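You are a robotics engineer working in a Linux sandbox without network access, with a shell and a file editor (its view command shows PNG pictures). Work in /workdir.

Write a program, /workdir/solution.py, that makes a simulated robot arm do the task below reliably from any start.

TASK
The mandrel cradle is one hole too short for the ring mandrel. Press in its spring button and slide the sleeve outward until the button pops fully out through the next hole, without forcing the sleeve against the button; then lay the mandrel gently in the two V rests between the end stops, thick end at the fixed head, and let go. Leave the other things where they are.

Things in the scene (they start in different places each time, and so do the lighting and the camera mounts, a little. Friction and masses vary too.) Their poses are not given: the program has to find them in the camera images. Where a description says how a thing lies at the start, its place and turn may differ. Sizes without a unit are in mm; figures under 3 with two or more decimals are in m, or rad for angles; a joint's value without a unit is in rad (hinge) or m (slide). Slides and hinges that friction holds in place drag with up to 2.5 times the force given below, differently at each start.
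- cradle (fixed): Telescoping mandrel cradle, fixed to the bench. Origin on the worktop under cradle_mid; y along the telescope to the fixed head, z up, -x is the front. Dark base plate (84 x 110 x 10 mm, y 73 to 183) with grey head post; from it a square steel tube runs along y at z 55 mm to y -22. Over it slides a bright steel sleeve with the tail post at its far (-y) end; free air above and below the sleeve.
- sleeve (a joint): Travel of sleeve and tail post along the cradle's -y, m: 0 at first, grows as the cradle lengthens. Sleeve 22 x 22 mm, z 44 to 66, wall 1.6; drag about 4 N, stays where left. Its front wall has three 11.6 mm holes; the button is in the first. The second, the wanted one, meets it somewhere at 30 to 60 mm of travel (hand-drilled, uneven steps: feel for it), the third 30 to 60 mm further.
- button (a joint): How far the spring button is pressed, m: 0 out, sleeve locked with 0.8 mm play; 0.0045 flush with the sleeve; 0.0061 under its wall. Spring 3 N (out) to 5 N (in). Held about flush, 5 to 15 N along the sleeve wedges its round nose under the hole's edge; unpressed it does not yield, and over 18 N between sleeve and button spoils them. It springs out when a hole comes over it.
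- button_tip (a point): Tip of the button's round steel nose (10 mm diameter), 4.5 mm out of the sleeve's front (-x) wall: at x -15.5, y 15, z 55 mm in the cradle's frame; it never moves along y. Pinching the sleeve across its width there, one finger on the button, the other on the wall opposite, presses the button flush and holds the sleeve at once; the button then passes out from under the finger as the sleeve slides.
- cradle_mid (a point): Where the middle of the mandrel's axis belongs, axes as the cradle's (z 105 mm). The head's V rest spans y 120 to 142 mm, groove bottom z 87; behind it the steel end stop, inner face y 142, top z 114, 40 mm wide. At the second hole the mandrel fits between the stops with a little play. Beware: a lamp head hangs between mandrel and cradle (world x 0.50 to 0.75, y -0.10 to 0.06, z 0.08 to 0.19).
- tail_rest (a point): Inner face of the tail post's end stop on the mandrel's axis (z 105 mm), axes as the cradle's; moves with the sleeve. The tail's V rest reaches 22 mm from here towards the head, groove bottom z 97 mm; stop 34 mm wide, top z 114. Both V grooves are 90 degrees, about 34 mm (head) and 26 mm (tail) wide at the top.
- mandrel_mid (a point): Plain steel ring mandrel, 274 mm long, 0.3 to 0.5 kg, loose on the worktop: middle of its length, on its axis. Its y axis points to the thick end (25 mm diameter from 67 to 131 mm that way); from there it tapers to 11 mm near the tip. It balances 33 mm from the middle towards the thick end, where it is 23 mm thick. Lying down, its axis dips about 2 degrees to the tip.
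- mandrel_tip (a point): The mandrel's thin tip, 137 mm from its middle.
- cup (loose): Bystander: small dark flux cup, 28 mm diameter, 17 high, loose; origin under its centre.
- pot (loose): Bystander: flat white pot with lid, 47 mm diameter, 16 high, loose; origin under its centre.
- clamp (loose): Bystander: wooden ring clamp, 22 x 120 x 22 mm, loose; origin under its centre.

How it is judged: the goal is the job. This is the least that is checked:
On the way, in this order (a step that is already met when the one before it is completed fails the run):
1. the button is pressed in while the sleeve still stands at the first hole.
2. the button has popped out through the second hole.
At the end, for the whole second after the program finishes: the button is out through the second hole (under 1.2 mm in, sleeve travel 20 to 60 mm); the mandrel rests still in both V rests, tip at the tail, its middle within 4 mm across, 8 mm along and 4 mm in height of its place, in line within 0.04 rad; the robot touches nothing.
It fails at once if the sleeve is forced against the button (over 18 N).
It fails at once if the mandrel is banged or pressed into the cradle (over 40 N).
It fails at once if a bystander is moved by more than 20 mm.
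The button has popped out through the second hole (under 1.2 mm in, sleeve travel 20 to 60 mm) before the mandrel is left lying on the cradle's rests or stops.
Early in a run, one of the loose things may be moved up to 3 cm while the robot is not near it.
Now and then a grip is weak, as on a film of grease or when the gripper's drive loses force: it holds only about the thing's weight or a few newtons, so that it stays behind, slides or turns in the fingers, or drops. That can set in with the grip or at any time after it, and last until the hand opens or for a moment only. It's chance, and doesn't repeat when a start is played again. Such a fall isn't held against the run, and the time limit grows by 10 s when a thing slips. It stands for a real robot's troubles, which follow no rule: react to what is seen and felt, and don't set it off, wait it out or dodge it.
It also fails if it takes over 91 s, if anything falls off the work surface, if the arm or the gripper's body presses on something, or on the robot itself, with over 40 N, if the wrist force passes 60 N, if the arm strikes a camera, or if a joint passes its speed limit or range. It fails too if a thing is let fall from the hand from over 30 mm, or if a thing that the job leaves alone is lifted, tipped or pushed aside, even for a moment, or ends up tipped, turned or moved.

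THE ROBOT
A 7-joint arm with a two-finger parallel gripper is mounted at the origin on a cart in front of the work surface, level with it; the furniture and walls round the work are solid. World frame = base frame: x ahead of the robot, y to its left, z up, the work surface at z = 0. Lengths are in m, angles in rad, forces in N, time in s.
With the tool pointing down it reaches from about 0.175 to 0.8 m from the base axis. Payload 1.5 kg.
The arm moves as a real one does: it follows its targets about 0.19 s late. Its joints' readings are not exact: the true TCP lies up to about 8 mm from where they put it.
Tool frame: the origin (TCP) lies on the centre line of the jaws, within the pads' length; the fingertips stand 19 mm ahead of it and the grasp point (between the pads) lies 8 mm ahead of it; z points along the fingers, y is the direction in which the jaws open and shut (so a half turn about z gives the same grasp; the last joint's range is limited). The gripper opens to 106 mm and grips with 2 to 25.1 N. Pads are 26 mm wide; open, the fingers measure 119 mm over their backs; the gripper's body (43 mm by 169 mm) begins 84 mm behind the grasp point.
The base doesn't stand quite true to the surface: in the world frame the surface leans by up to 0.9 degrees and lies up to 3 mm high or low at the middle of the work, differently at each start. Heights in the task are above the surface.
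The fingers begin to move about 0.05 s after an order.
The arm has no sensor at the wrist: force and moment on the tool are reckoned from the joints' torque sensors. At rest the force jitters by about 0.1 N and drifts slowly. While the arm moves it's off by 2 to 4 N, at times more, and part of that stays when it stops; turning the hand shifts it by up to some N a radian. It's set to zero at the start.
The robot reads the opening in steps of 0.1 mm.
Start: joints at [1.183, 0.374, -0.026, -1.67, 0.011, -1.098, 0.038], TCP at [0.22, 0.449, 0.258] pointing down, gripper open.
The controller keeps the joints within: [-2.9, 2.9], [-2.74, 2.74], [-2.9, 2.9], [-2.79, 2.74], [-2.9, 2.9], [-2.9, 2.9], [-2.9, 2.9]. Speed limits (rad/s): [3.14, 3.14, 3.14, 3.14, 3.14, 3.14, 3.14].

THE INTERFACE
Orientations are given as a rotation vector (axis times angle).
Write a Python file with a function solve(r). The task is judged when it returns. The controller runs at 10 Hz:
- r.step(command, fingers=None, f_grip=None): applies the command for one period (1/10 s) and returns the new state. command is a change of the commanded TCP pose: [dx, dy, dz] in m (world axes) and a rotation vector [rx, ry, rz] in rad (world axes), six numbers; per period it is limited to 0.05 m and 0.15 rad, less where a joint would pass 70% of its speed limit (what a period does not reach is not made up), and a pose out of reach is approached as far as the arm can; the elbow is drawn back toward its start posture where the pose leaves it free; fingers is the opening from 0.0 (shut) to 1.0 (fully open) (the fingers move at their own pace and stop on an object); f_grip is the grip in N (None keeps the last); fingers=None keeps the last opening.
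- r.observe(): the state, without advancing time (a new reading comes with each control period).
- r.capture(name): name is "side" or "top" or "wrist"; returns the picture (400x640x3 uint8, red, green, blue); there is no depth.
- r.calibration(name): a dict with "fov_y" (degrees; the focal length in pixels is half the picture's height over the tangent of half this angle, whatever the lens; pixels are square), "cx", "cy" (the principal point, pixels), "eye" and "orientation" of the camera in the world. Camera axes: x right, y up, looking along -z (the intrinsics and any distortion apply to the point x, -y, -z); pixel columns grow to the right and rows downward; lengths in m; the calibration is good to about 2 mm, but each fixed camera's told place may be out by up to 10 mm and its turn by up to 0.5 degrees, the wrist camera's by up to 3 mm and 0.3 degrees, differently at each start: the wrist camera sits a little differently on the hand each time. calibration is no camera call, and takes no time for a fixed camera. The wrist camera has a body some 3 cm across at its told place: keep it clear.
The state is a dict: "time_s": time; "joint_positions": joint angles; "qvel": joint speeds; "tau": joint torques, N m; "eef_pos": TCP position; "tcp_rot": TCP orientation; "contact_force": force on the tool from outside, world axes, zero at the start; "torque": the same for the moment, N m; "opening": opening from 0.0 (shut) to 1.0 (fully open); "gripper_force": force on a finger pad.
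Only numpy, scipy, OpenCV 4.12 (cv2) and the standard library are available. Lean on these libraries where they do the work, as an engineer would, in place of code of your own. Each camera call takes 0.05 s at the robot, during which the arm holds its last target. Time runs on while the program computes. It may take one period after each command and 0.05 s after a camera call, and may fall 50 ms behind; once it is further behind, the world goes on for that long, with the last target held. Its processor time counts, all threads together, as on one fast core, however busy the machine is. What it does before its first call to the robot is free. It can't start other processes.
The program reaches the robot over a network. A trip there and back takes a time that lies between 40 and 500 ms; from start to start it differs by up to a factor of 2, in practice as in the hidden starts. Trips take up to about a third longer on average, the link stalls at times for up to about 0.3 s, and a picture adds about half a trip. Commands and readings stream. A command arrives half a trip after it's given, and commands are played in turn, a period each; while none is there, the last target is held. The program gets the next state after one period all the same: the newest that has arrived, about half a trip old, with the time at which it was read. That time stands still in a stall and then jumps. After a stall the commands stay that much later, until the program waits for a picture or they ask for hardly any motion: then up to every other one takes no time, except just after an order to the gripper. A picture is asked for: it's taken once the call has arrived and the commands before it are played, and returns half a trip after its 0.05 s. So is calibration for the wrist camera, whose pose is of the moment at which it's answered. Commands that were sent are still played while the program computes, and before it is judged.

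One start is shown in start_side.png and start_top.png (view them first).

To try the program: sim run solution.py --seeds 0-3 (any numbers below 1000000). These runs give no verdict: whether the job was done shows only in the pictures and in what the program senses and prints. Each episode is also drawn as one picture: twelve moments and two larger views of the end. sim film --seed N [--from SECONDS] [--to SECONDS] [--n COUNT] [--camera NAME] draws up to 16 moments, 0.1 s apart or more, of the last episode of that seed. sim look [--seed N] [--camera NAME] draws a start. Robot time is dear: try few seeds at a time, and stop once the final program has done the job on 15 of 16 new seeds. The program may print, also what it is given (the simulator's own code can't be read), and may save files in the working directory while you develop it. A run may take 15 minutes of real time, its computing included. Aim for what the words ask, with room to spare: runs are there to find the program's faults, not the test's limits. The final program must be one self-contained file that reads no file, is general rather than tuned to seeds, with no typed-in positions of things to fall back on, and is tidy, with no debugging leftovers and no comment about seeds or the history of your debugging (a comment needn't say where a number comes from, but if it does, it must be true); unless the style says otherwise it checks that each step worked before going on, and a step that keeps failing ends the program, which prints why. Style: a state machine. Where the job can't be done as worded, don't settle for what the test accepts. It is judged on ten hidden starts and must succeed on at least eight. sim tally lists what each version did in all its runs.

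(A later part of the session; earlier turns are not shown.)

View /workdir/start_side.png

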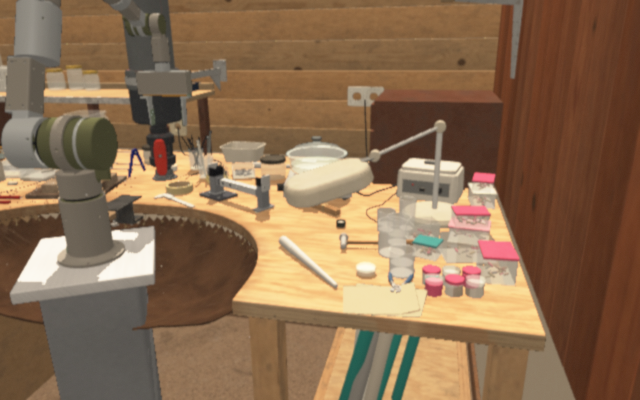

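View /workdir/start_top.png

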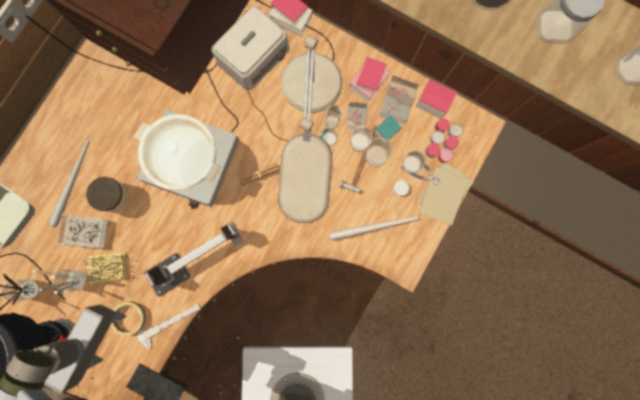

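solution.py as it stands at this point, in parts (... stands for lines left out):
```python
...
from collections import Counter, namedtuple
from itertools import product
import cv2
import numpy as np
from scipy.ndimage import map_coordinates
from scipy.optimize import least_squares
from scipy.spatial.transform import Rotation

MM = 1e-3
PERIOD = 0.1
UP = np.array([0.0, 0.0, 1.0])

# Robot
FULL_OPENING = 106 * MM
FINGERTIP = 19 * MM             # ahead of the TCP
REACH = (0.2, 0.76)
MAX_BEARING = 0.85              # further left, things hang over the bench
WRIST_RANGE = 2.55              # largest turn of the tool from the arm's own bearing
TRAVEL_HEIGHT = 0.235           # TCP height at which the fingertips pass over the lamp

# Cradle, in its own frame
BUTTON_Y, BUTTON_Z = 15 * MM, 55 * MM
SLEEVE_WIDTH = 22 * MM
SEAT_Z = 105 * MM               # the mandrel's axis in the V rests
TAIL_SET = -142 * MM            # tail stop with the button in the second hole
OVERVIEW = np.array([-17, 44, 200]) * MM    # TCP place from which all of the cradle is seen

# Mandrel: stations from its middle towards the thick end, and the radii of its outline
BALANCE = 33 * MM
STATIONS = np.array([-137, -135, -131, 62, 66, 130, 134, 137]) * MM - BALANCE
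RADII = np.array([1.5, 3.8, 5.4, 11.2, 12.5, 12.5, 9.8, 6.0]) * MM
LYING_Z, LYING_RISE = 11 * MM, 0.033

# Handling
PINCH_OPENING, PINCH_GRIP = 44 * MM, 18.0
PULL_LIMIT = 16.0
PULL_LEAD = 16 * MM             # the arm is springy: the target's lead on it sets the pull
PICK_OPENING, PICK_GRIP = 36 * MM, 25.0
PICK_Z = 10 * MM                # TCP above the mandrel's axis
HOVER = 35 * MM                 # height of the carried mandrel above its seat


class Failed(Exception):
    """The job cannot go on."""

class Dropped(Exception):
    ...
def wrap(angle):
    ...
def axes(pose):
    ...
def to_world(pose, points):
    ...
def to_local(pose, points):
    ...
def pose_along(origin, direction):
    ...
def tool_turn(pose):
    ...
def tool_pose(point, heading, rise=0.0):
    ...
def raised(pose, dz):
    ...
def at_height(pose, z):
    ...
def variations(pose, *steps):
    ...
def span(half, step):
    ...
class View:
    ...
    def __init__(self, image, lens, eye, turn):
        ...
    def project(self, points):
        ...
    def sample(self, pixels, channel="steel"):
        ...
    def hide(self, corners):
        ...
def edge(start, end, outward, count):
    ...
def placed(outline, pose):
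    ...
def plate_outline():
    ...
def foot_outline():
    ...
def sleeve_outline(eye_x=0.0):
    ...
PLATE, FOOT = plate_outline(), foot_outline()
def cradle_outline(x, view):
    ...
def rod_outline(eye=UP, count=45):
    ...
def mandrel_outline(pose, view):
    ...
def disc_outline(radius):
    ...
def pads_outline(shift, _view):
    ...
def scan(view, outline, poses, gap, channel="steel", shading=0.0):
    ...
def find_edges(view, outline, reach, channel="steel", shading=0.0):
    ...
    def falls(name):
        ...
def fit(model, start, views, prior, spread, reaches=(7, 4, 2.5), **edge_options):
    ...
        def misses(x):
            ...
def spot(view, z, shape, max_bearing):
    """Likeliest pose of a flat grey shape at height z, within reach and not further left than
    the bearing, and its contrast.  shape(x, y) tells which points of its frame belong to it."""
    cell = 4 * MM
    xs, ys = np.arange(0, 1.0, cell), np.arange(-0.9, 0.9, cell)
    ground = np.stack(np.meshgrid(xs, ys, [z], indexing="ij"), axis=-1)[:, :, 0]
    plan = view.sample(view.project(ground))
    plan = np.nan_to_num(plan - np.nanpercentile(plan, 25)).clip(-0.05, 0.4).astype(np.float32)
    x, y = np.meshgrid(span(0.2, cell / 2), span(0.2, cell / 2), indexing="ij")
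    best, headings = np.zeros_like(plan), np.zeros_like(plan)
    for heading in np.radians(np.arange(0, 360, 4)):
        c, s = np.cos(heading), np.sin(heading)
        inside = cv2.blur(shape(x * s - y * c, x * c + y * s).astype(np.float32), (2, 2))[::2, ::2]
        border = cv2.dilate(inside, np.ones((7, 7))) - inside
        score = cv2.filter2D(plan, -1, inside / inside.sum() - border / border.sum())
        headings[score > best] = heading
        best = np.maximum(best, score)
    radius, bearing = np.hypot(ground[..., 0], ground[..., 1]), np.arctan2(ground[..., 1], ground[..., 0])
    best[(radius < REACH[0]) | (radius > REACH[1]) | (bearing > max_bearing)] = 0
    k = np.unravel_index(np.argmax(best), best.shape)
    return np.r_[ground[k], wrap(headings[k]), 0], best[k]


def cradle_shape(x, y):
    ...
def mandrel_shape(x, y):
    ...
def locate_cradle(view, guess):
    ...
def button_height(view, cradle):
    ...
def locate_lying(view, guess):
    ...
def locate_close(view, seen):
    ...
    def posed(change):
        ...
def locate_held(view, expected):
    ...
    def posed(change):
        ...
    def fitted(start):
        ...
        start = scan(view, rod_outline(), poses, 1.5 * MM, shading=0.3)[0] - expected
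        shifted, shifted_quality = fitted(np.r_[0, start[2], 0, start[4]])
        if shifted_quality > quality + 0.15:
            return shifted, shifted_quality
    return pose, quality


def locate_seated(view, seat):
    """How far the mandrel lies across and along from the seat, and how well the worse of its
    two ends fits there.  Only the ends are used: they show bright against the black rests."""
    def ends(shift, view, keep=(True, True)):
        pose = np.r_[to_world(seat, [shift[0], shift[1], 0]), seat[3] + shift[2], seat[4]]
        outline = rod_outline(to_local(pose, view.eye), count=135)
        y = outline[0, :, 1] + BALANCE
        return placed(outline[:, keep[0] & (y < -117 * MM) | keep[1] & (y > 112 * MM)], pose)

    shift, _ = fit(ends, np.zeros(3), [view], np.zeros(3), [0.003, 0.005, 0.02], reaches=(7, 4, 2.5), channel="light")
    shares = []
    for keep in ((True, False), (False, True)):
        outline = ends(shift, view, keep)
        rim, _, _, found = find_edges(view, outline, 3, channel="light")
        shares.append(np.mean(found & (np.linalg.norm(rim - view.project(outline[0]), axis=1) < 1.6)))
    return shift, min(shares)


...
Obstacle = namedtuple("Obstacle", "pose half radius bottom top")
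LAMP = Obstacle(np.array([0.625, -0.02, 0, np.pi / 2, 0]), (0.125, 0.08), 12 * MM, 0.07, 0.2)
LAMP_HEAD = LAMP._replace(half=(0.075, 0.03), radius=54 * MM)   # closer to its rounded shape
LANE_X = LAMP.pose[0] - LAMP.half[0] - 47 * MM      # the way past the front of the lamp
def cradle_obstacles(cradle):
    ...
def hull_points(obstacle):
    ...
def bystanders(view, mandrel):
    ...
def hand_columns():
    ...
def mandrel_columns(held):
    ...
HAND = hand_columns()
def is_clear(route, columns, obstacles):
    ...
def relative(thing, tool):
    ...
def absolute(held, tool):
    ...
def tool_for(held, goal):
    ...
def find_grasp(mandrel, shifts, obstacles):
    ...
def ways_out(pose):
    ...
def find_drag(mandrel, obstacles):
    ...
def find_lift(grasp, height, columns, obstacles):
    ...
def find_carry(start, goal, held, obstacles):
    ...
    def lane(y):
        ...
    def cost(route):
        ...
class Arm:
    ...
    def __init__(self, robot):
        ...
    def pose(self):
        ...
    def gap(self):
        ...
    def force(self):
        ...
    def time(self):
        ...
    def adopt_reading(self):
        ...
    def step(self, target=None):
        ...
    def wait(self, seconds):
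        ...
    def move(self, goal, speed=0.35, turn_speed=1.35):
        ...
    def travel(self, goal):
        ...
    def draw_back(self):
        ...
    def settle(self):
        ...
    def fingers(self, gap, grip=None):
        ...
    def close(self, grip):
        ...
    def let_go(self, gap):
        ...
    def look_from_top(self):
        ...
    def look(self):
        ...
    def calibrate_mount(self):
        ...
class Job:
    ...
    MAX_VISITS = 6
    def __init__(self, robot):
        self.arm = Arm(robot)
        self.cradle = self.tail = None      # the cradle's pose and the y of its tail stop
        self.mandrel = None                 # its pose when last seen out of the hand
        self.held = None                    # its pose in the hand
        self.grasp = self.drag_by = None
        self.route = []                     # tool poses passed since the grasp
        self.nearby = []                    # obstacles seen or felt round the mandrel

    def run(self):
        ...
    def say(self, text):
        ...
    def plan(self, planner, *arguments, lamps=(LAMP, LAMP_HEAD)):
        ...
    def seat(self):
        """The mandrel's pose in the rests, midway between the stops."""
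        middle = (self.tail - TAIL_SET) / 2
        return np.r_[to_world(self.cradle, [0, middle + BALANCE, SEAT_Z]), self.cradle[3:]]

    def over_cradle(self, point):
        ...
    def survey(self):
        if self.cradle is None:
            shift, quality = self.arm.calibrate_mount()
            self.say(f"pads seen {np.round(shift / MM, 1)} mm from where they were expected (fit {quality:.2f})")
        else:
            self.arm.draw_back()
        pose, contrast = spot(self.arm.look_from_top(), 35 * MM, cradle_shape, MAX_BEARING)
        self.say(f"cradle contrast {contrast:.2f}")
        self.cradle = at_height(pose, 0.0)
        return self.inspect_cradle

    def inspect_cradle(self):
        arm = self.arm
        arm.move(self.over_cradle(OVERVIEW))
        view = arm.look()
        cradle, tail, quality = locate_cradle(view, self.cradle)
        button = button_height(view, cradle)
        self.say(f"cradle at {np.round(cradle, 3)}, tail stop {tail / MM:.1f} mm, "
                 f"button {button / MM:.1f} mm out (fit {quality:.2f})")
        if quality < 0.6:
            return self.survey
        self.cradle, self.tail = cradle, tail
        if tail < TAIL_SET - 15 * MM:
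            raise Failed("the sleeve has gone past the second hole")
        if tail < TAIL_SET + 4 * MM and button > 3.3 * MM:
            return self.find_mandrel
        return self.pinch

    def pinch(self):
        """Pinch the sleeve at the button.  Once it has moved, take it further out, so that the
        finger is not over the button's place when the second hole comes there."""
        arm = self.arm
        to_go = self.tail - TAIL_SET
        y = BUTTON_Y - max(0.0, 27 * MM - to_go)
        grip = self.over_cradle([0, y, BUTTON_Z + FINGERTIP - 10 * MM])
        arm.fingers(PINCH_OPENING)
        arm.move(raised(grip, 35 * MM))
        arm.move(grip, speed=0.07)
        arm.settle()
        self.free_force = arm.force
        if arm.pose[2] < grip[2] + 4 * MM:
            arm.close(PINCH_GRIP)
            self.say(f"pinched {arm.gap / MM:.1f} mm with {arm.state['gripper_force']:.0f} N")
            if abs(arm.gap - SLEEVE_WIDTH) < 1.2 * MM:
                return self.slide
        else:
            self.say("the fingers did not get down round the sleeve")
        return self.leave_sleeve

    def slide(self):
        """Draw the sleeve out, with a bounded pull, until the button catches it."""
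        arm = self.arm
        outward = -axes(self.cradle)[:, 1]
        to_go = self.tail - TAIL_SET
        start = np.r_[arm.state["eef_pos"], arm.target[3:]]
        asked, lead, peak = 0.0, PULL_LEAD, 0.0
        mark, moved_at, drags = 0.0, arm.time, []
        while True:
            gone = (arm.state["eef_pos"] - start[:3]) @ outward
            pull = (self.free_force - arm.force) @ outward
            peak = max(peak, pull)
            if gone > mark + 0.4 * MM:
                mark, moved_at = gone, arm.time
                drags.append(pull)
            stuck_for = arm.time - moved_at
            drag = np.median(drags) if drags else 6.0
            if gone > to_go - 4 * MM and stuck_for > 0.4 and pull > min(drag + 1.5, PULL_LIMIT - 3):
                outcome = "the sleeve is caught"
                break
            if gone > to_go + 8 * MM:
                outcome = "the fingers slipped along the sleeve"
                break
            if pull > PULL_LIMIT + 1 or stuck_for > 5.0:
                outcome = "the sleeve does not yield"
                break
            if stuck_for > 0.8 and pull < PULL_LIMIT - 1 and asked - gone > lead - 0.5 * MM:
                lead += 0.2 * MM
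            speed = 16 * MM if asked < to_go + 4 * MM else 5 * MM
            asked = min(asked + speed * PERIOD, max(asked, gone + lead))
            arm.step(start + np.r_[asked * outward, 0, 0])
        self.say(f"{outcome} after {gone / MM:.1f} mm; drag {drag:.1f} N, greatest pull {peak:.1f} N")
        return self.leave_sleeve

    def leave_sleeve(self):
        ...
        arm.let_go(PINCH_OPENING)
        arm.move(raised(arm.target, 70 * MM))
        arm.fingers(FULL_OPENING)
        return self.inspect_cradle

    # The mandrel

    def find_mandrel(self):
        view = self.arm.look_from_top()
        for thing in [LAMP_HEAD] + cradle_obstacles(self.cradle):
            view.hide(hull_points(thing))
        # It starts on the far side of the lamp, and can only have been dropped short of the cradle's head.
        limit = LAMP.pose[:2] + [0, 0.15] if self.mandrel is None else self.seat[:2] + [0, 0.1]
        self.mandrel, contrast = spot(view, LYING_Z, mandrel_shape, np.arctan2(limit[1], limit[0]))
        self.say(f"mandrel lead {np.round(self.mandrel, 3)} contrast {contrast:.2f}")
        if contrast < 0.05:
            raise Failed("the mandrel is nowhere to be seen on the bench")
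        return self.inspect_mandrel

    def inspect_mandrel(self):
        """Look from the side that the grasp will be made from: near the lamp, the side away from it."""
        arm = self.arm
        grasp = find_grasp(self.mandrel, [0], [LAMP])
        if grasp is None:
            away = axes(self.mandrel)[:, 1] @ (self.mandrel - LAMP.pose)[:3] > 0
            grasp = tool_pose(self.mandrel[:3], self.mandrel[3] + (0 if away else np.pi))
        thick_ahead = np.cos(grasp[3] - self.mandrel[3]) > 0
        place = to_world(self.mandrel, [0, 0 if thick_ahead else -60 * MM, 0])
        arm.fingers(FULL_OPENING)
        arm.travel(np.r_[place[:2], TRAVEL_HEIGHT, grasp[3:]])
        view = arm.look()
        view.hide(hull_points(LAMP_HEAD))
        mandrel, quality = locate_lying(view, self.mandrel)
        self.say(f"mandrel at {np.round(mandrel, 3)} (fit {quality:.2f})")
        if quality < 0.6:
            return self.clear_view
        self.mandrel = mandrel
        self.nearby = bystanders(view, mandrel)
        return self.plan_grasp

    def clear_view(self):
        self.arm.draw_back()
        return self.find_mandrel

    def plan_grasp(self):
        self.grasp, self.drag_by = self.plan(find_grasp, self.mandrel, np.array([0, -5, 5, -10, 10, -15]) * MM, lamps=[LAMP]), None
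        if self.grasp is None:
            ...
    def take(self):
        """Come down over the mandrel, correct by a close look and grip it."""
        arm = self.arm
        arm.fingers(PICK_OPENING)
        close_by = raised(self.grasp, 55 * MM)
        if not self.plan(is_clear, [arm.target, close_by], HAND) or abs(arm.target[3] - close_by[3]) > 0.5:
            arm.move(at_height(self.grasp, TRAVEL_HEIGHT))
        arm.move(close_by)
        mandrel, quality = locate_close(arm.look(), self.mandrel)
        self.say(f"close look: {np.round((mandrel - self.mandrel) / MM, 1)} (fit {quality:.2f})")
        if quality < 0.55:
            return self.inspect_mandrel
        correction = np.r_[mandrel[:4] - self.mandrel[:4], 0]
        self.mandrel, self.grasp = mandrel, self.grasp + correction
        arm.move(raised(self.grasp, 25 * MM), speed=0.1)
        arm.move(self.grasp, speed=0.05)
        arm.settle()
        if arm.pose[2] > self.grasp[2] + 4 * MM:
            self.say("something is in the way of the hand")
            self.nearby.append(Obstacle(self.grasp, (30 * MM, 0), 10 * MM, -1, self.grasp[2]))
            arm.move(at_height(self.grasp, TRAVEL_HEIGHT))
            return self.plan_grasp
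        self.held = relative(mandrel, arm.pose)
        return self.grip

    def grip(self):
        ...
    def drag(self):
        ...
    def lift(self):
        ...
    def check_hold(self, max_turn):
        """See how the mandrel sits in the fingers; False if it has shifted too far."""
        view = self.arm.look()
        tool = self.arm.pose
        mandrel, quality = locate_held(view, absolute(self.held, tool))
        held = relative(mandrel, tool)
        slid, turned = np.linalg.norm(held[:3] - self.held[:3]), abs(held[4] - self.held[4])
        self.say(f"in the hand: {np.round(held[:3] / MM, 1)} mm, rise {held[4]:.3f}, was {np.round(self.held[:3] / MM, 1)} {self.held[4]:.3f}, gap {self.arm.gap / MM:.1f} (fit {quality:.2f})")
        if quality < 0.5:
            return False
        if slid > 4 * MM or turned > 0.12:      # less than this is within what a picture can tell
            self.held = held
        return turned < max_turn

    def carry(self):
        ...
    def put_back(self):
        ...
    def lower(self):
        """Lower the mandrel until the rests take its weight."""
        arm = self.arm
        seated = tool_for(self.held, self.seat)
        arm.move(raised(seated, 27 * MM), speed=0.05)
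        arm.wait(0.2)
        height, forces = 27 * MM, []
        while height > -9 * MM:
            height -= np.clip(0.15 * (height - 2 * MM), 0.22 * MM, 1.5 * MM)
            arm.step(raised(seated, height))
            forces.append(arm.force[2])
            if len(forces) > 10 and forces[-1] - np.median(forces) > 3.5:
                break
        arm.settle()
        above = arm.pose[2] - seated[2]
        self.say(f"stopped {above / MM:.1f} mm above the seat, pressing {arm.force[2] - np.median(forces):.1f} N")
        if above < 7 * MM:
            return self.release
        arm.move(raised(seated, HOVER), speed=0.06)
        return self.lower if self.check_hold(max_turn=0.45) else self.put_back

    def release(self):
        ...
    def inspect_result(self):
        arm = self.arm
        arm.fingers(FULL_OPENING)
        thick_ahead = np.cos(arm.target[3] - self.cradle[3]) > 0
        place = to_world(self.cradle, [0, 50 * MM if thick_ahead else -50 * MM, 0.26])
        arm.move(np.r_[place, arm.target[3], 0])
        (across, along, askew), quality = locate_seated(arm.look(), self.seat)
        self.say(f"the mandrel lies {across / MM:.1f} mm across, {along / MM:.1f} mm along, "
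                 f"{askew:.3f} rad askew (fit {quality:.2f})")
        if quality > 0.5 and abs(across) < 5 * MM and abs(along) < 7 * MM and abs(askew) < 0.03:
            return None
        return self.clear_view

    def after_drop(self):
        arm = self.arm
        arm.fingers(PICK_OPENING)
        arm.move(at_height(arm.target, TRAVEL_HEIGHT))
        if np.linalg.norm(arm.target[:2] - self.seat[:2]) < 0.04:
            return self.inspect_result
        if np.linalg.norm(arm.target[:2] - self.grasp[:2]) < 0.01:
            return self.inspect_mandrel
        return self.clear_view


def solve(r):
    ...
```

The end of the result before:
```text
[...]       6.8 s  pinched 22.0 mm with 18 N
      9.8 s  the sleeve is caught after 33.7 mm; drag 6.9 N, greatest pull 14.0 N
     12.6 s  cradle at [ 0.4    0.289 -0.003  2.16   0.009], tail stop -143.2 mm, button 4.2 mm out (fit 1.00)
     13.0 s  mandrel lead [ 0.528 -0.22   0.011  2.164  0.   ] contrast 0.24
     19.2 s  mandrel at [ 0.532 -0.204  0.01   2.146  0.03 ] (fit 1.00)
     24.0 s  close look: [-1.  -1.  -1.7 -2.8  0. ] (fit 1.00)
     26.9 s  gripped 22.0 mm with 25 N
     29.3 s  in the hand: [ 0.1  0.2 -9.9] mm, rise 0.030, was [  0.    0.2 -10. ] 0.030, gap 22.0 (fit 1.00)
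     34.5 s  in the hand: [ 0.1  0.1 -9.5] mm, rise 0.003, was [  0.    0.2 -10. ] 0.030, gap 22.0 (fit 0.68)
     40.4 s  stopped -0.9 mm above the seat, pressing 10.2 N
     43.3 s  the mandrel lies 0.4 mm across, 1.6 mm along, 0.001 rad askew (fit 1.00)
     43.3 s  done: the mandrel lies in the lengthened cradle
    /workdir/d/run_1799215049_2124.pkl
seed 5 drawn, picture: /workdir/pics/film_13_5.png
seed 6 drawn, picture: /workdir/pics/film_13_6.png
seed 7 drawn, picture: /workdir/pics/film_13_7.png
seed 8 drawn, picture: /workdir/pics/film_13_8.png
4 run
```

```bash
cd /workdir; cat > t5.py <<'E'
import pickle,glob; from solution import *
ims=[]
for f in sorted(glob.glob('d/run_*.pkl')):
    F,L=pickle.load(open(f,'rb'))
    S=[s for t,s in L]
    for i in range(1,len(S)):
        if S[i]['gripper_force']>5 and S[i-1]['gripper_force']<=5 and S[i]['eef_pos'][2]<.04:
            print(f[-9:],'Fz before/at grasp',np.round([S[i-k]['contact_force'][2] for k in (20,16,12,9,6,3)],1),'z err',round((S[i-3]['eef_pos'][2]-L[i-3][0][2])*1e3,1), np.round([s['gripper_force'] for s in S[i:i+8]]))
    c=[x for x in F if x[0]=='cradle_outline'][-1][1]
    fin=[x for x in F if abs(x[3][2][2]-.39)<.015 and x[5]>35]
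    if not fin: continue
    v=View(*fin[0][3]); row=[]
    for y in (.137,-.137):
        u=v.project(to_world(c[:5],[0,y,.105])).round().astype(int)
        im=cv2.copyMakeBorder(fin[0][3][0][:,:,::-1],40,40,40,40,0)[u[1]:u[1]+80,u[0]+15:u[0]+65]
        row.append(cv2.resize((255*(im/255.)**.6).astype('u1'),None,fx=4,fy=4,interpolation=cv2.INTER_CUBIC))
    ims.append(np.vstack(row))
cv2.imwrite('m.png',np.hstack(ims))
E
python3 t5.py
```

View /workdir/m.png

```text
_1827.pkl Fz before/at grasp [1.2 0.4 0.7 1.  1.2 1.2] z err -0.3 [25. 21. 14. 14. 14. 14. 25. 25.]
_1906.pkl Fz before/at grasp [-0.5 -0.6 -1.3 -0.2 -0.3 -0.6] z err -0.4 [11. 25. 25. 25. 25. 25. 25. 25.]
_1905.pkl Fz before/at grasp [-1.   0.6  0.1  0.8  1.4  1.6] z err -0.2 [25. 25. 25. 25. 25. 25. 25. 25.]
_1909.pkl Fz before/at grasp [1.9 0.  0.4 0.5 1.2 8.1] z err 0.3 [ 7. 26. 26. 26. 26. 26. 26. 27.]
_1909.pkl Fz before/at grasp [-0.9  0.3  0.3 -0.5 -1.4 -1. ] z err -0.1 [10. 25. 25. 25. 25. 25. 25. 25.]
_2095.pkl Fz before/at grasp [0.5 0.4 0.1 1.  1.  1.2] z err -0.3 [25. 25. 25. 25. 25. 25. 25. 25.]
_2095.pkl Fz before/at grasp [ 0.1  0.8 -0.2  1.4  0.5  0.5] z err -0.2 [25. 25. 25. 25. 25. 25. 25. 25.]
_2119.pkl Fz before/at grasp [ 1.4  2.1  0.3  0.2 -0.6 -0.3] z err -0.0 [25. 25. 25. 25. 25. 25. 25. 25.]
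_2120.pkl Fz before/at grasp [ 1.   1.3  0.8  1.5  0.3 -0.4] z err -0.4 [25. 25. 25. 25. 25. 25. 25. 25.]
_2124.pkl Fz before/at grasp [-0.5  0.6 -0.1  0.   0.3  0. ] z err -0.1 [25. 25. 25. 25. 25. 25. 25. 25.]
_2121.pkl Fz before/at grasp [1.3 0.9 1.5 0.4 0.4 0.9] z err -0.0 [25. 25. 25. 25. 25. 25. 25. 25.]
_2121.pkl Fz before/at grasp [ 0.9 -0.1  1.2  0.1  2.3  7.2] z err 0.5 [26. 26. 26. 26. 26. 26. 26. 25.]
```

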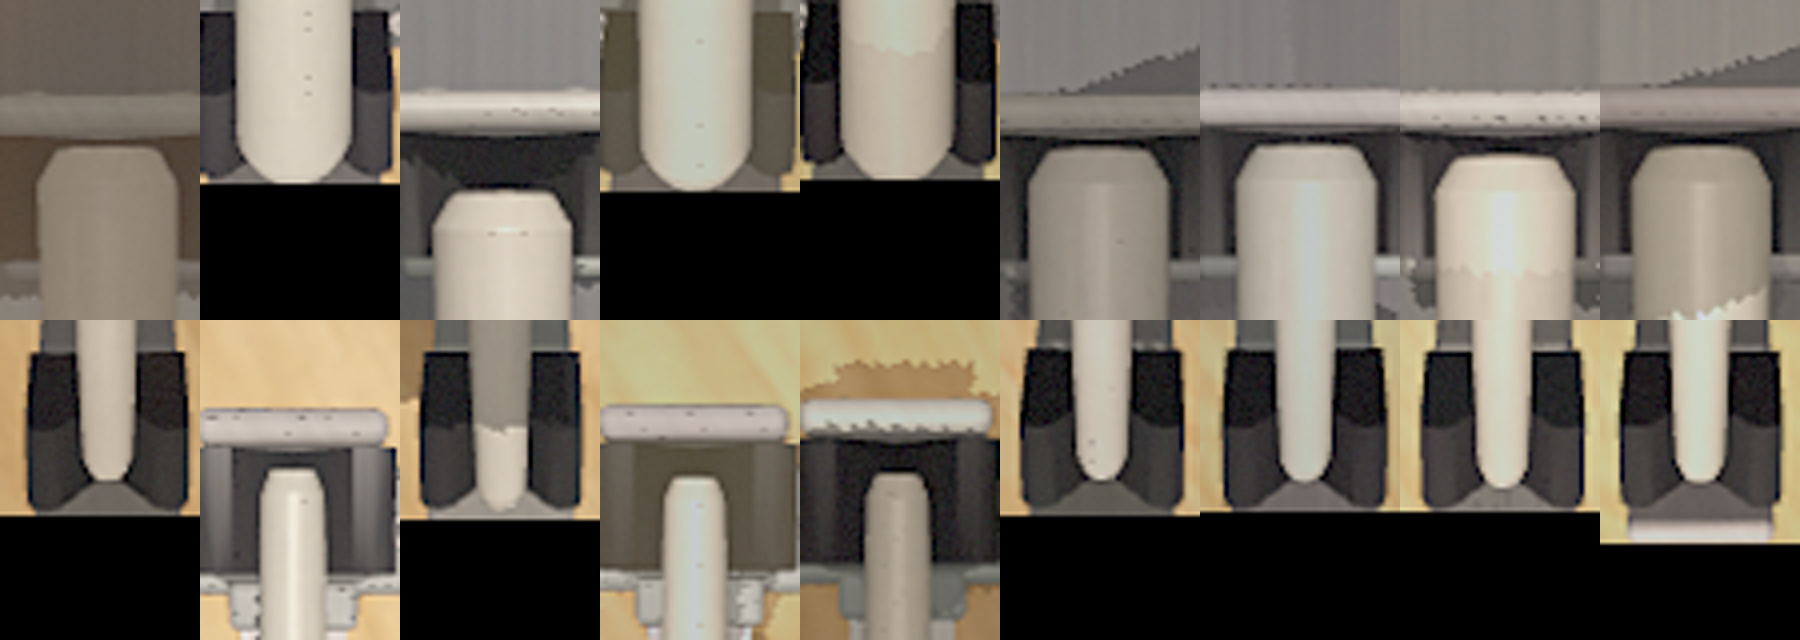

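```bash
cd /workdir; cat > t6.py <<'E'
import pickle,glob; from solution import *
for f in sorted(glob.glob('d/run_*.pkl')):
    F,L=pickle.load(open(f,'rb')); seen=set()
    for name,x,q,raw,st,t in F:
        if id(raw[0]) in seen or name in('pads_outline','cradle_outline'): continue
        seen.add(id(raw[0])); s=[s for _,s in L if s['time_s']==t][-1]
        if s['eef_pos'][2]>.17 or (s['gripper_force']>5 and s['eef_pos'][1]>0): continue
        v=View(*raw); R=Rotation.from_rotvec(s['tcp_rot']); xa=R.apply([1,0,0]); h=np.arctan2(xa[1],xa[0]); held=s['gripper_force']>5
        best=[]
        for side in (0,np.pi):
            m=np.r_[s['eef_pos']-[0,0,.01 if held else .065],h+side,.03]
            def model(c,v):
                p=np.r_[to_world(m,c[:3]),m[3:]+c[3:]]; o=rod_outline(to_local(p,v.eye),count=270); return placed(o,p)
            best.append(fit(model,np.zeros(5),[v],np.zeros(5),[.005,.01,.005,.02,.03],reaches=(8,4,2.5,2.5))+(side,))
        c,q,side=max(best,key=lambda b:b[1]); print(f[-9:],t,'held' if held else 'close','B' if side else 'A',np.round(c*1e3,1),round(q,2),round(s['opening']*106,1))
E
python3 t6.py
```

```text
_1827.pkl 21.3083 close A [  0.8   2.1  -0.7  -2.  -28.5] 1.0 36.0
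_1827.pkl 27.2417 held A [-0.  -0.1 -5.1  0.5 -8.2] 0.91 21.8
_1906.pkl 20.7 close B [-1.7 -0.  -0.8 -3.8 -9.8] 0.99 36.0
_1906.pkl 27.05 held B [ -0.1  -0.1  -2.5  -1.5 -12.1] 0.79 21.8
_1905.pkl 21.0167 close A [  1.3   2.    0.   -1.7 -51.4] 1.0 36.0
_1905.pkl 26.7 held A [  0.1  -0.1  -0.8  -0.2 -34.3] 0.82 21.9
_1909.pkl 21.2583 close B [-0.4 -2.7 -5.2 -0.5 35. ] 0.93 36.0
_1909.pkl 30.65 close B [ -1.7   2.4  -1.2  -1.7 -30.5] 0.99 36.0
_1909.pkl 36.3583 held B [ -0.1  -0.1  -1.1  -1.9 -20.2] 0.88 21.8
_2095.pkl 21.475 close A [    0.    -24.8   -53.1    81.9 -1372.9] 0.75 36.0
_2095.pkl 31.925 close B [ -1.8  -0.9  -1.7  -3.4 -30.8] 1.0 36.0
_2095.pkl 37.35 held B [ -0.1  -0.   -0.3  -1.3 -30.6] 0.85 21.8
_2119.pkl 19.8 close A [  1.6   1.8  -1.3  -2.3 -43.5] 0.98 36.0
_2119.pkl 25.525 held A [  0.1  -0.1  -1.2   1.3 -36.6] 0.82 21.9
_2120.pkl 20.6167 close A [  1.2   2.4  -0.7  -2.1 -30.8] 1.0 36.0
_2120.pkl 26.4833 held A [  0.   -0.   -0.5  -0.  -18. ] 0.93 21.9
_2124.pkl 23.9583 close A [ -1.3  -0.2  -1.9  -2.  -20.5] 1.0 36.0
_2124.pkl 29.3333 held A [ 0.1 -0.  -0.1 -2.8 -0.8] 0.87 22.0
_2121.pkl 24.6167 close A [ -1.    7.5 -31.6  -3.2  14.2] 0.83 36.0
_2121.pkl 34.45 close A [-1.2 -2.2  0.8 -3.9  4.4] 1.0 36.0
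_2121.pkl 39.3833 held A [ 0.  -0.   0.  -0.1  9.7] 0.86 21.7
```

```bash
cd /workdir; cat > t7.py <<'E'
import pickle,glob,sys; from solution import *
for f in sorted(glob.glob('d/run_*.pkl')):
    F,L=pickle.load(open(f,'rb')); c=[x for x in F if x[0]=='cradle_outline'][0][1]; o=-axes(c[:5])[:,1]
    i=next(i for i,(t,s) in enumerate(L) if s['gripper_force']>5); f0=L[i-4][1]['contact_force']; p0=L[i+2][1]['eef_pos']
    j=next(j for j in range(i+3,len(L)) if L[j][1]['gripper_force']<5)
    A=np.array([[(t[:3]-p0)@o*1e3,(s['eef_pos']-p0)@o*1e3,(f0-s['contact_force'])@o] for t,s in L[i:j]])
    k=np.argmax(A[:,1]>4); print(f[-9:],'wedge peak',A[:k+1,2].max().round(1),'lead',(A[:k+1,0]-A[:k+1,1]).max().round(1),'drag',np.median(A[(A[:,1]>10)&(A[:,1]<28),2]).round(1),'end peak',A[A[:,1]>31,2].max().round(1), 'pinch offset',np.round(to_local(c[:5],p0)*1e3,1))
    if '2121' in f: print(A.round(1).tolist())
E
python3 t7.py
```

```text
_1827.pkl wedge peak 12.4 lead 14.4 drag 5.5 end peak 12.5 pinch offset [-0.3 14.9 63.8]
_1906.pkl wedge peak 11.1 lead 14.1 drag 5.3 end peak 11.4 pinch offset [ 0.1 15.  63.9]
_1905.pkl wedge peak 13.7 lead 15.7 drag 7.6 end peak 12.6 pinch offset [-0.4 15.  63.8]
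_1909.pkl wedge peak 10.9 lead 15.9 drag 6.4 end peak 12.6 pinch offset [ 0.2 14.9 63.9]
_1957.pkl wedge peak 11.2 lead 16.0 drag 7.7 end peak 11.1 pinch offset [-0.3 14.9 63.8]
_2095.pkl wedge peak 12.6 lead 16.2 drag 8.0 end peak 11.4 pinch offset [-0.3 14.9 63.8]
_2119.pkl wedge peak 10.2 lead 14.6 drag 5.5 end peak 9.2 pinch offset [ 0.1 14.9 63.9]
_2120.pkl wedge peak 10.4 lead 14.7 drag 6.1 end peak 11.3 pinch offset [ 0.  14.9 63.8]
_2124.pkl wedge peak 12.6 lead 14.9 drag 6.8 end peak 16.2 pinch offset [-0.6 14.9 63.8]
_2121.pkl wedge peak 16.4 lead 16.2 drag 10.9 end peak 13.9 pinch offset [ 0.1 14.9 63.8]
[[-0.1, -0.0, -1.4], [-0.1, 0.0, -0.7], [-0.1, 0.0, -1.2], [-0.1, 0.0, -1.0], [1.6, 0.0, -1.2], [3.2, -0.0, -0.9], [4.8, 0.0, -0.6], [6.4, 0.0, 0.8], [8.0, 0.0, 3.8], [9.6, 0.1, 6.1], [11.2, 0.1, 7.5], [12.8, 0.1, 8.7], [14.4, 0.2, 10.1], [16.0, 0.3, 12.0], [16.5, 0.6, 13.4], [16.8, 2.0, 13.0], [18.2, 2.8, 13.9], [19.0, 2.9, 14.3], [19.1, 3.0, 14.8], [19.2, 3.3, 16.3], [19.5, 3.4, 16.4], [19.6, 5.0, 13.5], [21.2, 10.1, 9.7], [22.8, 10.3, 10.0], [24.4, 10.4, 10.9], [26.0, 11.0, 11.8], [27.2, 13.2, 11.0], [28.8, 14.8, 11.5], [30.4, 16.3, 10.6], [32.0, 17.5, 11.5], [33.6, 18.8, 11.0], [35.0, 20.3, 10.8], [36.5, 22.2, 10.8], [38.1, 23.8, 10.6], [38.6, 25.2, 11.1], [39.1, 26.6, 11.9], [39.6, 28.4, 10.2], [40.1, 29.6, 9.3], [40.6, 32.9, 6.4], [41.1, 32.9, 7.8], [41.6, 32.9, 8.5], [42.1, 32.9, 9.1], [42.6, 33.1, 9.6], [43.1, 33.7, 9.1], [43.6, 34.2, 9.0], [44.1, 34.4, 9.3], [44.6, 34.4, 10.1], [45.1, 34.5, 10.3], [45.6, 34.5, 10.8], [46.1, 34.5, 11.8], [46.6, 34.5, 12.3], [47.1, 34.5, 12.5], [45.7, 34.5, 13.3], [42.9, 34.6, 13.7], [38.7, 34.6, 13.9], [35.9, 34.6, 13.4], [34.5, 34.5, 9.9], [34.5, 34.5, 5.9], [34.5, 34.4, 3.9], [34.5, 34.4, 3.5], [34.5, 34.4, 4.0]]
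```

```bash
cd /workdir; python3 - <<'E'
exec(open('ed.py').read())
rep('''PULL_LIMIT = 16.0
''','''WEDGE_PULL, SLIDE_PULL = 18.0, 13.5     # greatest pulls; the sleeve's drag takes 4 N or more of them
''')
rep("PICK_Z = 10 * MM                # TCP","PICK_Z = 10.5 * MM              # TCP") if "PICK_Z = 10 * MM                # TCP" in s else rep("PICK_Z = 10 * MM ","PICK_Z = 10.5 * MM ")
rep("        to_go = self.tail - TAIL_SET\n        start","        to_go = max(self.tail - TAIL_SET, 0.0)\n        start")
between("            stuck_for = arm.time - moved_at","        self.say(f\"{outcome}",'''            stuck_for = arm.time - moved_at
            drag = np.median(drags) if drags else 6.0
            limit = WEDGE_PULL if gone < 6 * MM else SLIDE_PULL
            if gone > to_go - 4 * MM and not arrived:
                arrived, lead = True, (drag + 3.0) / ARM_STIFFNESS
            if arrived and stuck_for > 0.4 and pull > min(drag + 1.5, SLIDE_PULL - 1):
                outcome = "the sleeve is caught"
            elif gone > to_go + 8 * MM or arm.gap > SLEEVE_WIDTH + 1.5 * MM:
                outcome = "the fingers have lost their hold"
            elif pull > WEDGE_PULL + 2 or stuck_for > 4.0:
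                outcome = "the sleeve does not yield"
            else:
                if stuck_for > 0.6 and pull < limit - 1 and asked - gone > lead - 0.5 * MM:
                    lead += 0.25 * MM
                speed = 16 * MM if asked < to_go + 4 * MM else 5 * MM
                asked = min(asked + speed * PERIOD, max(asked, gone + lead))
                arm.step(start + np.r_[asked * outward, 0, 0])
''')
rep('''        mark, moved_at, drags = 0.0, arm.time, []
        while True:''','''        mark, moved_at, drags = 0.0, arm.time, []
        arrived, outcome = False, None
        while outcome is None:''')
rep("asked, lead, peak = 0.0, PULL_LEAD, 0.0","asked, lead, peak = 0.0, 15.0 / ARM_STIFFNESS, 0.0")
rep("PULL_LEAD = 16 * MM             # the arm is springy: the target's lead on it sets the pull\n","")
rep("TRAVEL_HEIGHT = 0.235","ARM_STIFFNESS = 950.0           # N/m, level: the target's lead on the hand sets its pull\nTRAVEL_HEIGHT = 0.235")
# plan views and background subtraction
between("def spot(","    x, y = np.meshgrid(span(0.2, cell / 2)",'''def ground_grid(z):
    xs, ys = np.arange(0, 1.0, CELL), np.arange(-0.9, 0.9, CELL)
    return np.stack(np.meshgrid(xs, ys, [z], indexing="ij"), axis=-1)[:, :, 0]


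def plan_view(view, z):
    """Map of how much greyer than the wood things are, as if all lay at height z."""
    plan = view.sample(view.project(ground_grid(z)))
    return np.nan_to_num(plan - np.nanpercentile(plan, 25)).clip(-0.05, 0.4).astype(np.float32)


def spot(plan, shape, max_bearing):
    """Likeliest pose in the map of a grey shape, within reach and not further left than the
    bearing, and its contrast.  shape(x, y) tells which points of its frame belong to it."""
    ground = ground_grid(0.0)
''')
rep("span(0.2, cell / 2), span(0.2, cell / 2)","span(0.2, CELL / 2), span(0.2, CELL / 2)")
rep("UP = np.array","CELL = 4 * MM                   # of the maps made from the top camera's pictures\nUP = np.array")
rep('''        pose, contrast = spot(self.arm.look_from_top(), 35 * MM, cradle_shape, MAX_BEARING)
        self.say(f"cradle contrast {contrast:.2f}")
        self.cradle = at_height(pose, 0.0)
''','''        self.first_view = self.arm.look_from_top()
        self.cradle, contrast = spot(plan_view(self.first_view, 35 * MM), cradle_shape, MAX_BEARING)
        if contrast < 0.1:
            raise Failed("the cradle is nowhere to be seen")
''')
between("    def find_mandrel(self):","    def inspect_mandrel",'''    def find_mandrel(self):
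        """At first the mandrel is sought beyond the lamp; once it has been handled, it is
        whatever rod was not there in the first picture."""
        view = self.arm.look_from_top()
        for thing in [LAMP_HEAD] + cradle_obstacles(self.cradle):
            view.hide(hull_points(thing))
        plan = plan_view(view, LYING_Z)
        if self.held is None:
            pose, contrast = spot(plan, mandrel_shape, np.arctan2(LAMP.pose[1] + LAMP.half[1], LAMP.pose[0]))
        else:
            pose, contrast = spot((plan - plan_view(self.first_view, LYING_Z)).clip(0), mandrel_shape, MAX_BEARING)
        self.say(f"mandrel lead {np.round(pose, 3)} contrast {contrast:.2f}")
        if contrast < 0.08:
            raise Failed("the mandrel is nowhere to be seen on the bench")
        self.mandrel = at_height(pose, LYING_Z)
        return self.inspect_mandrel

''')
rep('''        self.held = relative(mandrel, arm.pose)
        return self.grip''','''        if self.held is None:       # its first place must not count as background from now on
            self.first_view.hide(hull_points(Obstacle(mandrel, (0, 0.15), 50 * MM, 0, 25 * MM)))
        self.held = relative(self.mandrel, arm.pose)
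        return self.grip''')
rep("        self.route = []  ","        self.first_view = None              # the top camera's picture of the untouched bench\n        self.route = []  ")
between("        mandrel, quality = locate_close(","        arm.move(raised(self.grasp, 25 * MM)",'''        if self.mandrel[2] < self.cradle[2] + 40 * MM:
            mandrel, quality = locate_close(arm.look(), self.mandrel)
            self.say(f"close look: {np.round((mandrel - self.mandrel) / MM, 1)} (fit {quality:.2f})")
            if quality < 0.55:
                return self.inspect_mandrel
            self.mandrel, self.grasp = mandrel, self.grasp + mandrel - self.mandrel
''')
rep("Obstacle(mandrel, (0, 0.15)","Obstacle(self.mandrel, (0, 0.15)")
rep("turned > 0.12:","turned > 0.18:")
rep('''        if quality < 0.5:
            return False''','''        if quality < 0.4:
            return False''')
rep('''        arm.move(raised(seated, HOVER), speed=0.06)
        return self.lower if''','''        self.say("the thick end has met the head stop")
        arm.move(raised(seated, HOVER), speed=0.06)
        self.held[:3] += 5 * MM * axes(self.held)[:, 1]
        return self.lower if''')
rep("middle = (self.tail - TAIL_SET) / 2","middle = (self.tail - TAIL_SET) / 2 - 1 * MM")
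rep('''rests, midway between the stops."""''','''rests, a little nearer the tail stop than the taller-standing head stop."""''') if False else None
between("def locate_seated(","    def ends(",'''def locate_seated(view, seat):
    """The mandrel's pose, if it lies about as the seat pose says, and how well the worse of its
    two ends fits.  Only the ends are used: they show bright against the black rests."""
    def posed(shift):
        return np.r_[to_world(seat, [shift[0], shift[1], 0]), seat[3] + shift[2], seat[4]]

''')
rep('''        pose = np.r_[to_world(seat, [shift[0], shift[1], 0]), seat[3] + shift[2], seat[4]]
        outline''','''        pose = posed(shift)
        outline''')
rep("    return shift, min(shares)","    return posed(shift), min(shares)")
between("        (across, along, askew), quality =","    def after_drop",'''        view = arm.look()
        mandrel, quality = locate_seated(view, self.seat)
        across, along, _ = to_local(self.seat, mandrel[:3])
        askew = mandrel[3] - self.seat[3]
        self.say(f"the mandrel lies {across / MM:.1f} mm across, {along / MM:.1f} mm along, "
                 f"{askew:.3f} rad askew (fit {quality:.2f})")
        if quality > 0.5 and abs(across) < 5 * MM and abs(along) < 7 * MM and abs(askew) < 0.03:
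            return None
        perched = [np.r_[to_world(self.seat, np.array([0, y, z]) * MM), self.seat[3], self.seat[4] + rise]
                   for y, z, rise in PERCHES]
        mandrel, quality = max((locate_seated(view, pose) for pose in perched), key=lambda result: result[1])
        if quality < 0.5:
            return self.clear_view
        self.say("the mandrel is perched on an end stop")
        self.mandrel, self.nearby = mandrel, []
        return self.plan_grasp

''')
rep("LYING_Z, LYING_RISE = 11 * MM, 0.033\n","""LYING_Z, LYING_RISE = 11 * MM, 0.033
# Lying with one end on a stop: mm along and above the seat, and the rise
PERCHES = [(10, 12, 0.075), (17, 13, 0.08), (-10, 5, -0.05), (-17, 6, -0.055)]
""")
save()
E
cat >> hook.py <<'E'
# emulated weak grip: (state name, seconds after entering it), first visit only
WEAK=@WEAK@
_w={'t':None,'done':False}
if WEAK:
    _orig=getattr(Job,WEAK[0])
    def _wrapped(self):
        if _w['t'] is None: _w['t']=self.arm.time+WEAK[1]
        return _orig(self)
    _wrapped.__name__=WEAK[0]; setattr(Job,WEAK[0],_wrapped)
    _step2=Arm.step
    def _st2(self,target=None):
        if _w['t'] is not None and not _w['done'] and self.time>=_w['t']:
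            _w['done']=True; self.order={'f_grip':2.0} if len(WEAK)<3 else {'fingers':WEAK[2]}; print('WEAK',self.time)
        _step2(self,target)
    Arm.step=_st2
E
cat > dev.sh <<'E'
cat solution.py hook.py | sed "s/@WEAK@/${2:-None}/" > dev_$1.py; sim run dev_$1.py --seeds $1
E
(bash dev.sh 9 "('carry',1.5)" > o1 & bash dev.sh 31 "('slide',0.7)" > o2 & bash dev.sh 43 "('lower',0.2)" >o3 & wait); cat o1 o2 o3
```

```text
seed 9: ran (65.66 s, 1.55 s of it while the program computed)
  peaks (forces smoothed over 0.04 s; joint_speed as a share of its limit): {'wrist_N': 14.25, 'joint_speed': 0.57}
  printed:
      0.1 s  pads seen [-1.2  1.5 -3.2] mm from where they were expected (fit 0.70)
      3.0 s  cradle at [ 0.486  0.282 -0.004  2.16   0.009], tail stop -108.4 mm, button 4.2 mm out (fit 1.00)
      5.9 s  pinched 22.0 mm with 18 N
      9.0 s  the sleeve is caught after 33.8 mm; drag 7.8 N, greatest pull 12.9 N
     11.8 s  cradle at [ 0.485  0.282 -0.005  2.16   0.011], tail stop -142.7 mm, button 4.3 mm out (fit 1.00)
     12.0 s  mandrel lead [ 0.516 -0.216  0.     1.815  0.   ] contrast 0.25
     15.6 s  mandrel at [ 0.51  -0.211  0.007  1.826  0.033] (fit 0.97)
     17.3 s  close look: [-1.7 -1.3  0.3 -2.5  0. ] (fit 1.00)
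     19.8 s  gripped 21.8 mm with 25 N
     22.2 s  in the hand: [ 0.   0.  -9.3] mm, rise 0.028, was [  0.    0.  -10.6] 0.033, gap 21.7 (fit 0.95)
    WEAK 23.825
     24.1 s  the mandrel slipped out of the fingers
     26.0 s  mandrel lead [ 0.46  -0.128  0.     1.536  0.   ] contrast 0.26
     31.4 s  mandrel at [ 0.451 -0.126  0.01   1.576  0.032] (fit 1.00)
     36.0 s  close look: [-0.6  0.  -0.1 -3.   0. ] (fit 1.00)
     38.8 s  gripped 19.3 mm with 25 N
     38.8 s  drawing the mandrel out to where it can be grasped
     43.6 s  mandrel at [ 0.453 -0.179  0.009  1.578  0.031] (fit 1.00)
     45.4 s  close look: [-1.3 -2.  -0.1 -3.6  0. ] (fit 1.00)
     48.0 s  gripped 22.0 mm with 25 N
     50.3 s  in the hand: [ 0.1  0.4 -9.6] mm, rise 0.025, was [  0.    0.4 -10.4] 0.031, gap 22.0 (fit 1.00)
     55.2 s  in the hand: [ 0.1  0.4 -9.6] mm, rise 0.023, was [  0.    0.4 -10.4] 0.031, gap 22.0 (fit 0.84)
     61.4 s  stopped -1.4 mm above the seat, pressing 10.8 N
     64.3 s  the mandrel lies 0.9 mm across, 1.3 mm along, 0.001 rad askew (fit 0.96)
     64.3 s  done: the mandrel lies in the lengthened cradle
    /workdir/d/run_1799215313_2291.pkl
seed 9 drawn, picture: /workdir/pics/film_15_9.png
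1 run
seed 31: ran (106.3 s, 1.68 s of it while the program computed)
  peaks (forces smoothed over 0.04 s; joint_speed as a share of its limit): {'wrist_N': 16.14, 'joint_speed': 0.54}
  printed:
      0.1 s  pads seen [ 0.4  2.4 -2.6] mm from where they were expected (fit 0.79)
      3.0 s  cradle at [4.710e-01 1.800e-01 0.000e+00 2.064e+00 2.000e-03], tail stop -108.2 mm, button 4.0 mm out (fit 1.00)
      5.7 s  pinched 22.1 mm with 18 N
    WEAK 6.45
      9.2 s  the fingers have lost their hold after 42.3 mm; drag 3.8 N, greatest pull 11.5 N
     11.7 s  cradle at [ 4.710e-01  1.800e-01 -0.000e+00  2.064e+00 -1.000e-03], tail stop -110.6 mm, button 0.2 mm out (fit 1.00)
     14.5 s  pinched 22.1 mm with 18 N
     17.6 s  the sleeve is caught after 31.9 mm; drag 6.1 N, greatest pull 11.9 N
     20.4 s  cradle at [ 4.720e-01  1.800e-01 -1.000e-03  2.065e+00  1.000e-03], tail stop -142.3 mm, button 4.3 mm out (fit 1.00)
     20.7 s  mandrel lead [ 0.544 -0.296  0.    -1.187  0.   ] contrast 0.22
     26.6 s  mandrel at [ 0.537 -0.29   0.002 -1.201  0.034] (fit 0.94)
     28.4 s  close look: [-0.7 -1.6  4.2 -3.7  0. ] (fit 0.85)
     30.9 s  gripped 21.4 mm with 26 N
     33.3 s  in the hand: [  0.1   0.1 -11.3] mm, rise 0.021, was [  0.    0.1 -11. ] 0.035, gap 21.4 (fit 0.90)
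     33.3 s  no clear way to the cradle
     33.3 s  putting the mandrel back
     40.0 s  mandrel at [ 0.537 -0.29   0.003 -1.2    0.036] (fit 0.93)
     41.8 s  close look: [-0.8 -1.2  3.5 -2.2  0. ] (fit 0.85)
     44.4 s  gripped 21.4 mm with 25 N
     46.9 s  in the hand: [  0.2  -0.2 -11.1] mm, rise 0.016, was [  0.   -0.2 -11. ] 0.036, gap 21.4 (fit 0.88)
     46.9 s  no clear way to the cradle
     46.9 s  putting the mandrel back
     53.6 s  mandrel at [ 0.537 -0.29   0.003 -1.194  0.035] (fit 0.92)
     55.4 s  close look: [-0.9 -1.3  2.9 -2.6  0. ] (fit 0.85)
     57.9 s  gripped 21.4 mm with 25 N
     60.3 s  in the hand: [  0.2  -0.4 -11.2] mm, rise 0.018, was [  0.   -0.4 -11.6] 0.035, gap 21.4 (fit 0.88)
     60.3 s  no clear way to the cradle
     60.3 s  putting the mandrel back
     67.1 s  mandrel at [ 0.536 -0.29   0.003 -1.187  0.035] (fit 0.94)
     68.8 s  close look: [-0.9 -1.3  3.5 -2.5  0. ] (fit 0.85)
     71.3 s  gripped 21.4 mm with 25 N
     73.8 s  in the hand: [  0.1  -0.3 -14.4] mm, rise 0.018, was [  0.   -0.3 -11.2] 0.035, gap 20.8 (fit 0.88)
     73.8 s  no clear way to the cradle
     73.8 s  putting the mandrel back
     80.5 s  mandrel at [ 0.534 -0.292  0.003 -1.2    0.037] (fit 0.92)
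     82.1 s  close look: [-0.7 -1.3  3.  -2.7  0. ] (fit 0.87)
     84.7 s  gripped 21.4 mm with 28 N
     87.2 s  in the hand: [  0.1  -0.3 -14.9] mm, rise 0.035, was [  0.   -0.3 -11.6] 0.037, gap 20.7 (fit 0.88)
     87.2 s  no clear way to the cradle
     87.2 s  putting the mandrel back
     93.8 s  mandrel at [ 0.538 -0.292  0.003 -1.193  0.036] (fit 0.91)
     95.5 s  close look: [-1.2 -1.1  3.4 -3.2  0. ] (fit 0.86)
     98.0 s  gripped 21.5 mm with 25 N
    100.4 s  in the hand: [  0.3  -0.3 -11.3] mm, rise 0.018, was [  0.   -0.3 -11.2] 0.036, gap 21.5 (fit 0.90)
    100.4 s  no clear way to the cradle
    100.4 s  putting the mandrel back
    104.9 s  giving up: the step 'inspect_mandrel' keeps failing
    /workdir/d/run_1799215364_2287.pkl
seed 31 drawn, picture: /workdir/pics/film_16_31.png
1 run
seed 43: ran (35.04 s, 0.81 s of it while the program computed)
  peaks (forces smoothed over 0.04 s; joint_speed as a share of its limit): {'wrist_N': 19.45, 'joint_speed': 0.58}
  printed:
      0.1 s  pads seen [ 0.9  0.2 -3. ] mm from where they were expected (fit 0.82)
      3.3 s  cradle at [ 4.690e-01  1.890e-01 -1.000e-03  2.176e+00  1.000e-03], tail stop -108.3 mm, button 4.1 mm out (fit 1.00)
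      6.0 s  pinched 21.9 mm with 18 N
      9.9 s  the sleeve is caught after 34.0 mm; drag 11.1 N, greatest pull 17.3 N
     12.8 s  cradle at [ 4.690e-01  1.890e-01 -2.000e-03  2.176e+00  0.000e+00], tail stop -142.6 mm, button 4.1 mm out (fit 1.00)
     13.1 s  mandrel lead [ 0.552 -0.232  0.     0.489  0.   ] contrast 0.26
     17.3 s  mandrel at [ 0.554 -0.227  0.011  0.505  0.033] (fit 0.99)
     19.0 s  close look: [-1.5 -1.4  0.3 -2.7  0. ] (fit 0.99)
     22.1 s  gripped 21.7 mm with 25 N
     24.8 s  in the hand: [ 0.1  0.1 -9.9] mm, rise 0.028, was [  0.    0.1 -10.1] 0.033, gap 21.7 (fit 0.98)
     31.3 s  in the hand: [ 0.   0.1 -9.8] mm, rise 0.027, was [  0.    0.1 -10.1] 0.033, gap 21.7 (fit 0.71)
    WEAK 31.575
     32.0 s  the mandrel slipped out of the fingers
     33.6 s  the mandrel lies 0.3 mm across, 1.4 mm along, 0.001 rad askew (fit 0.92)
     33.6 s  done: the mandrel lies in the lengthened cradle
    /workdir/d/run_1799215285_2292.pkl
seed 43 drawn, picture: /workdir/pics/film_14_43.png
1 run
```

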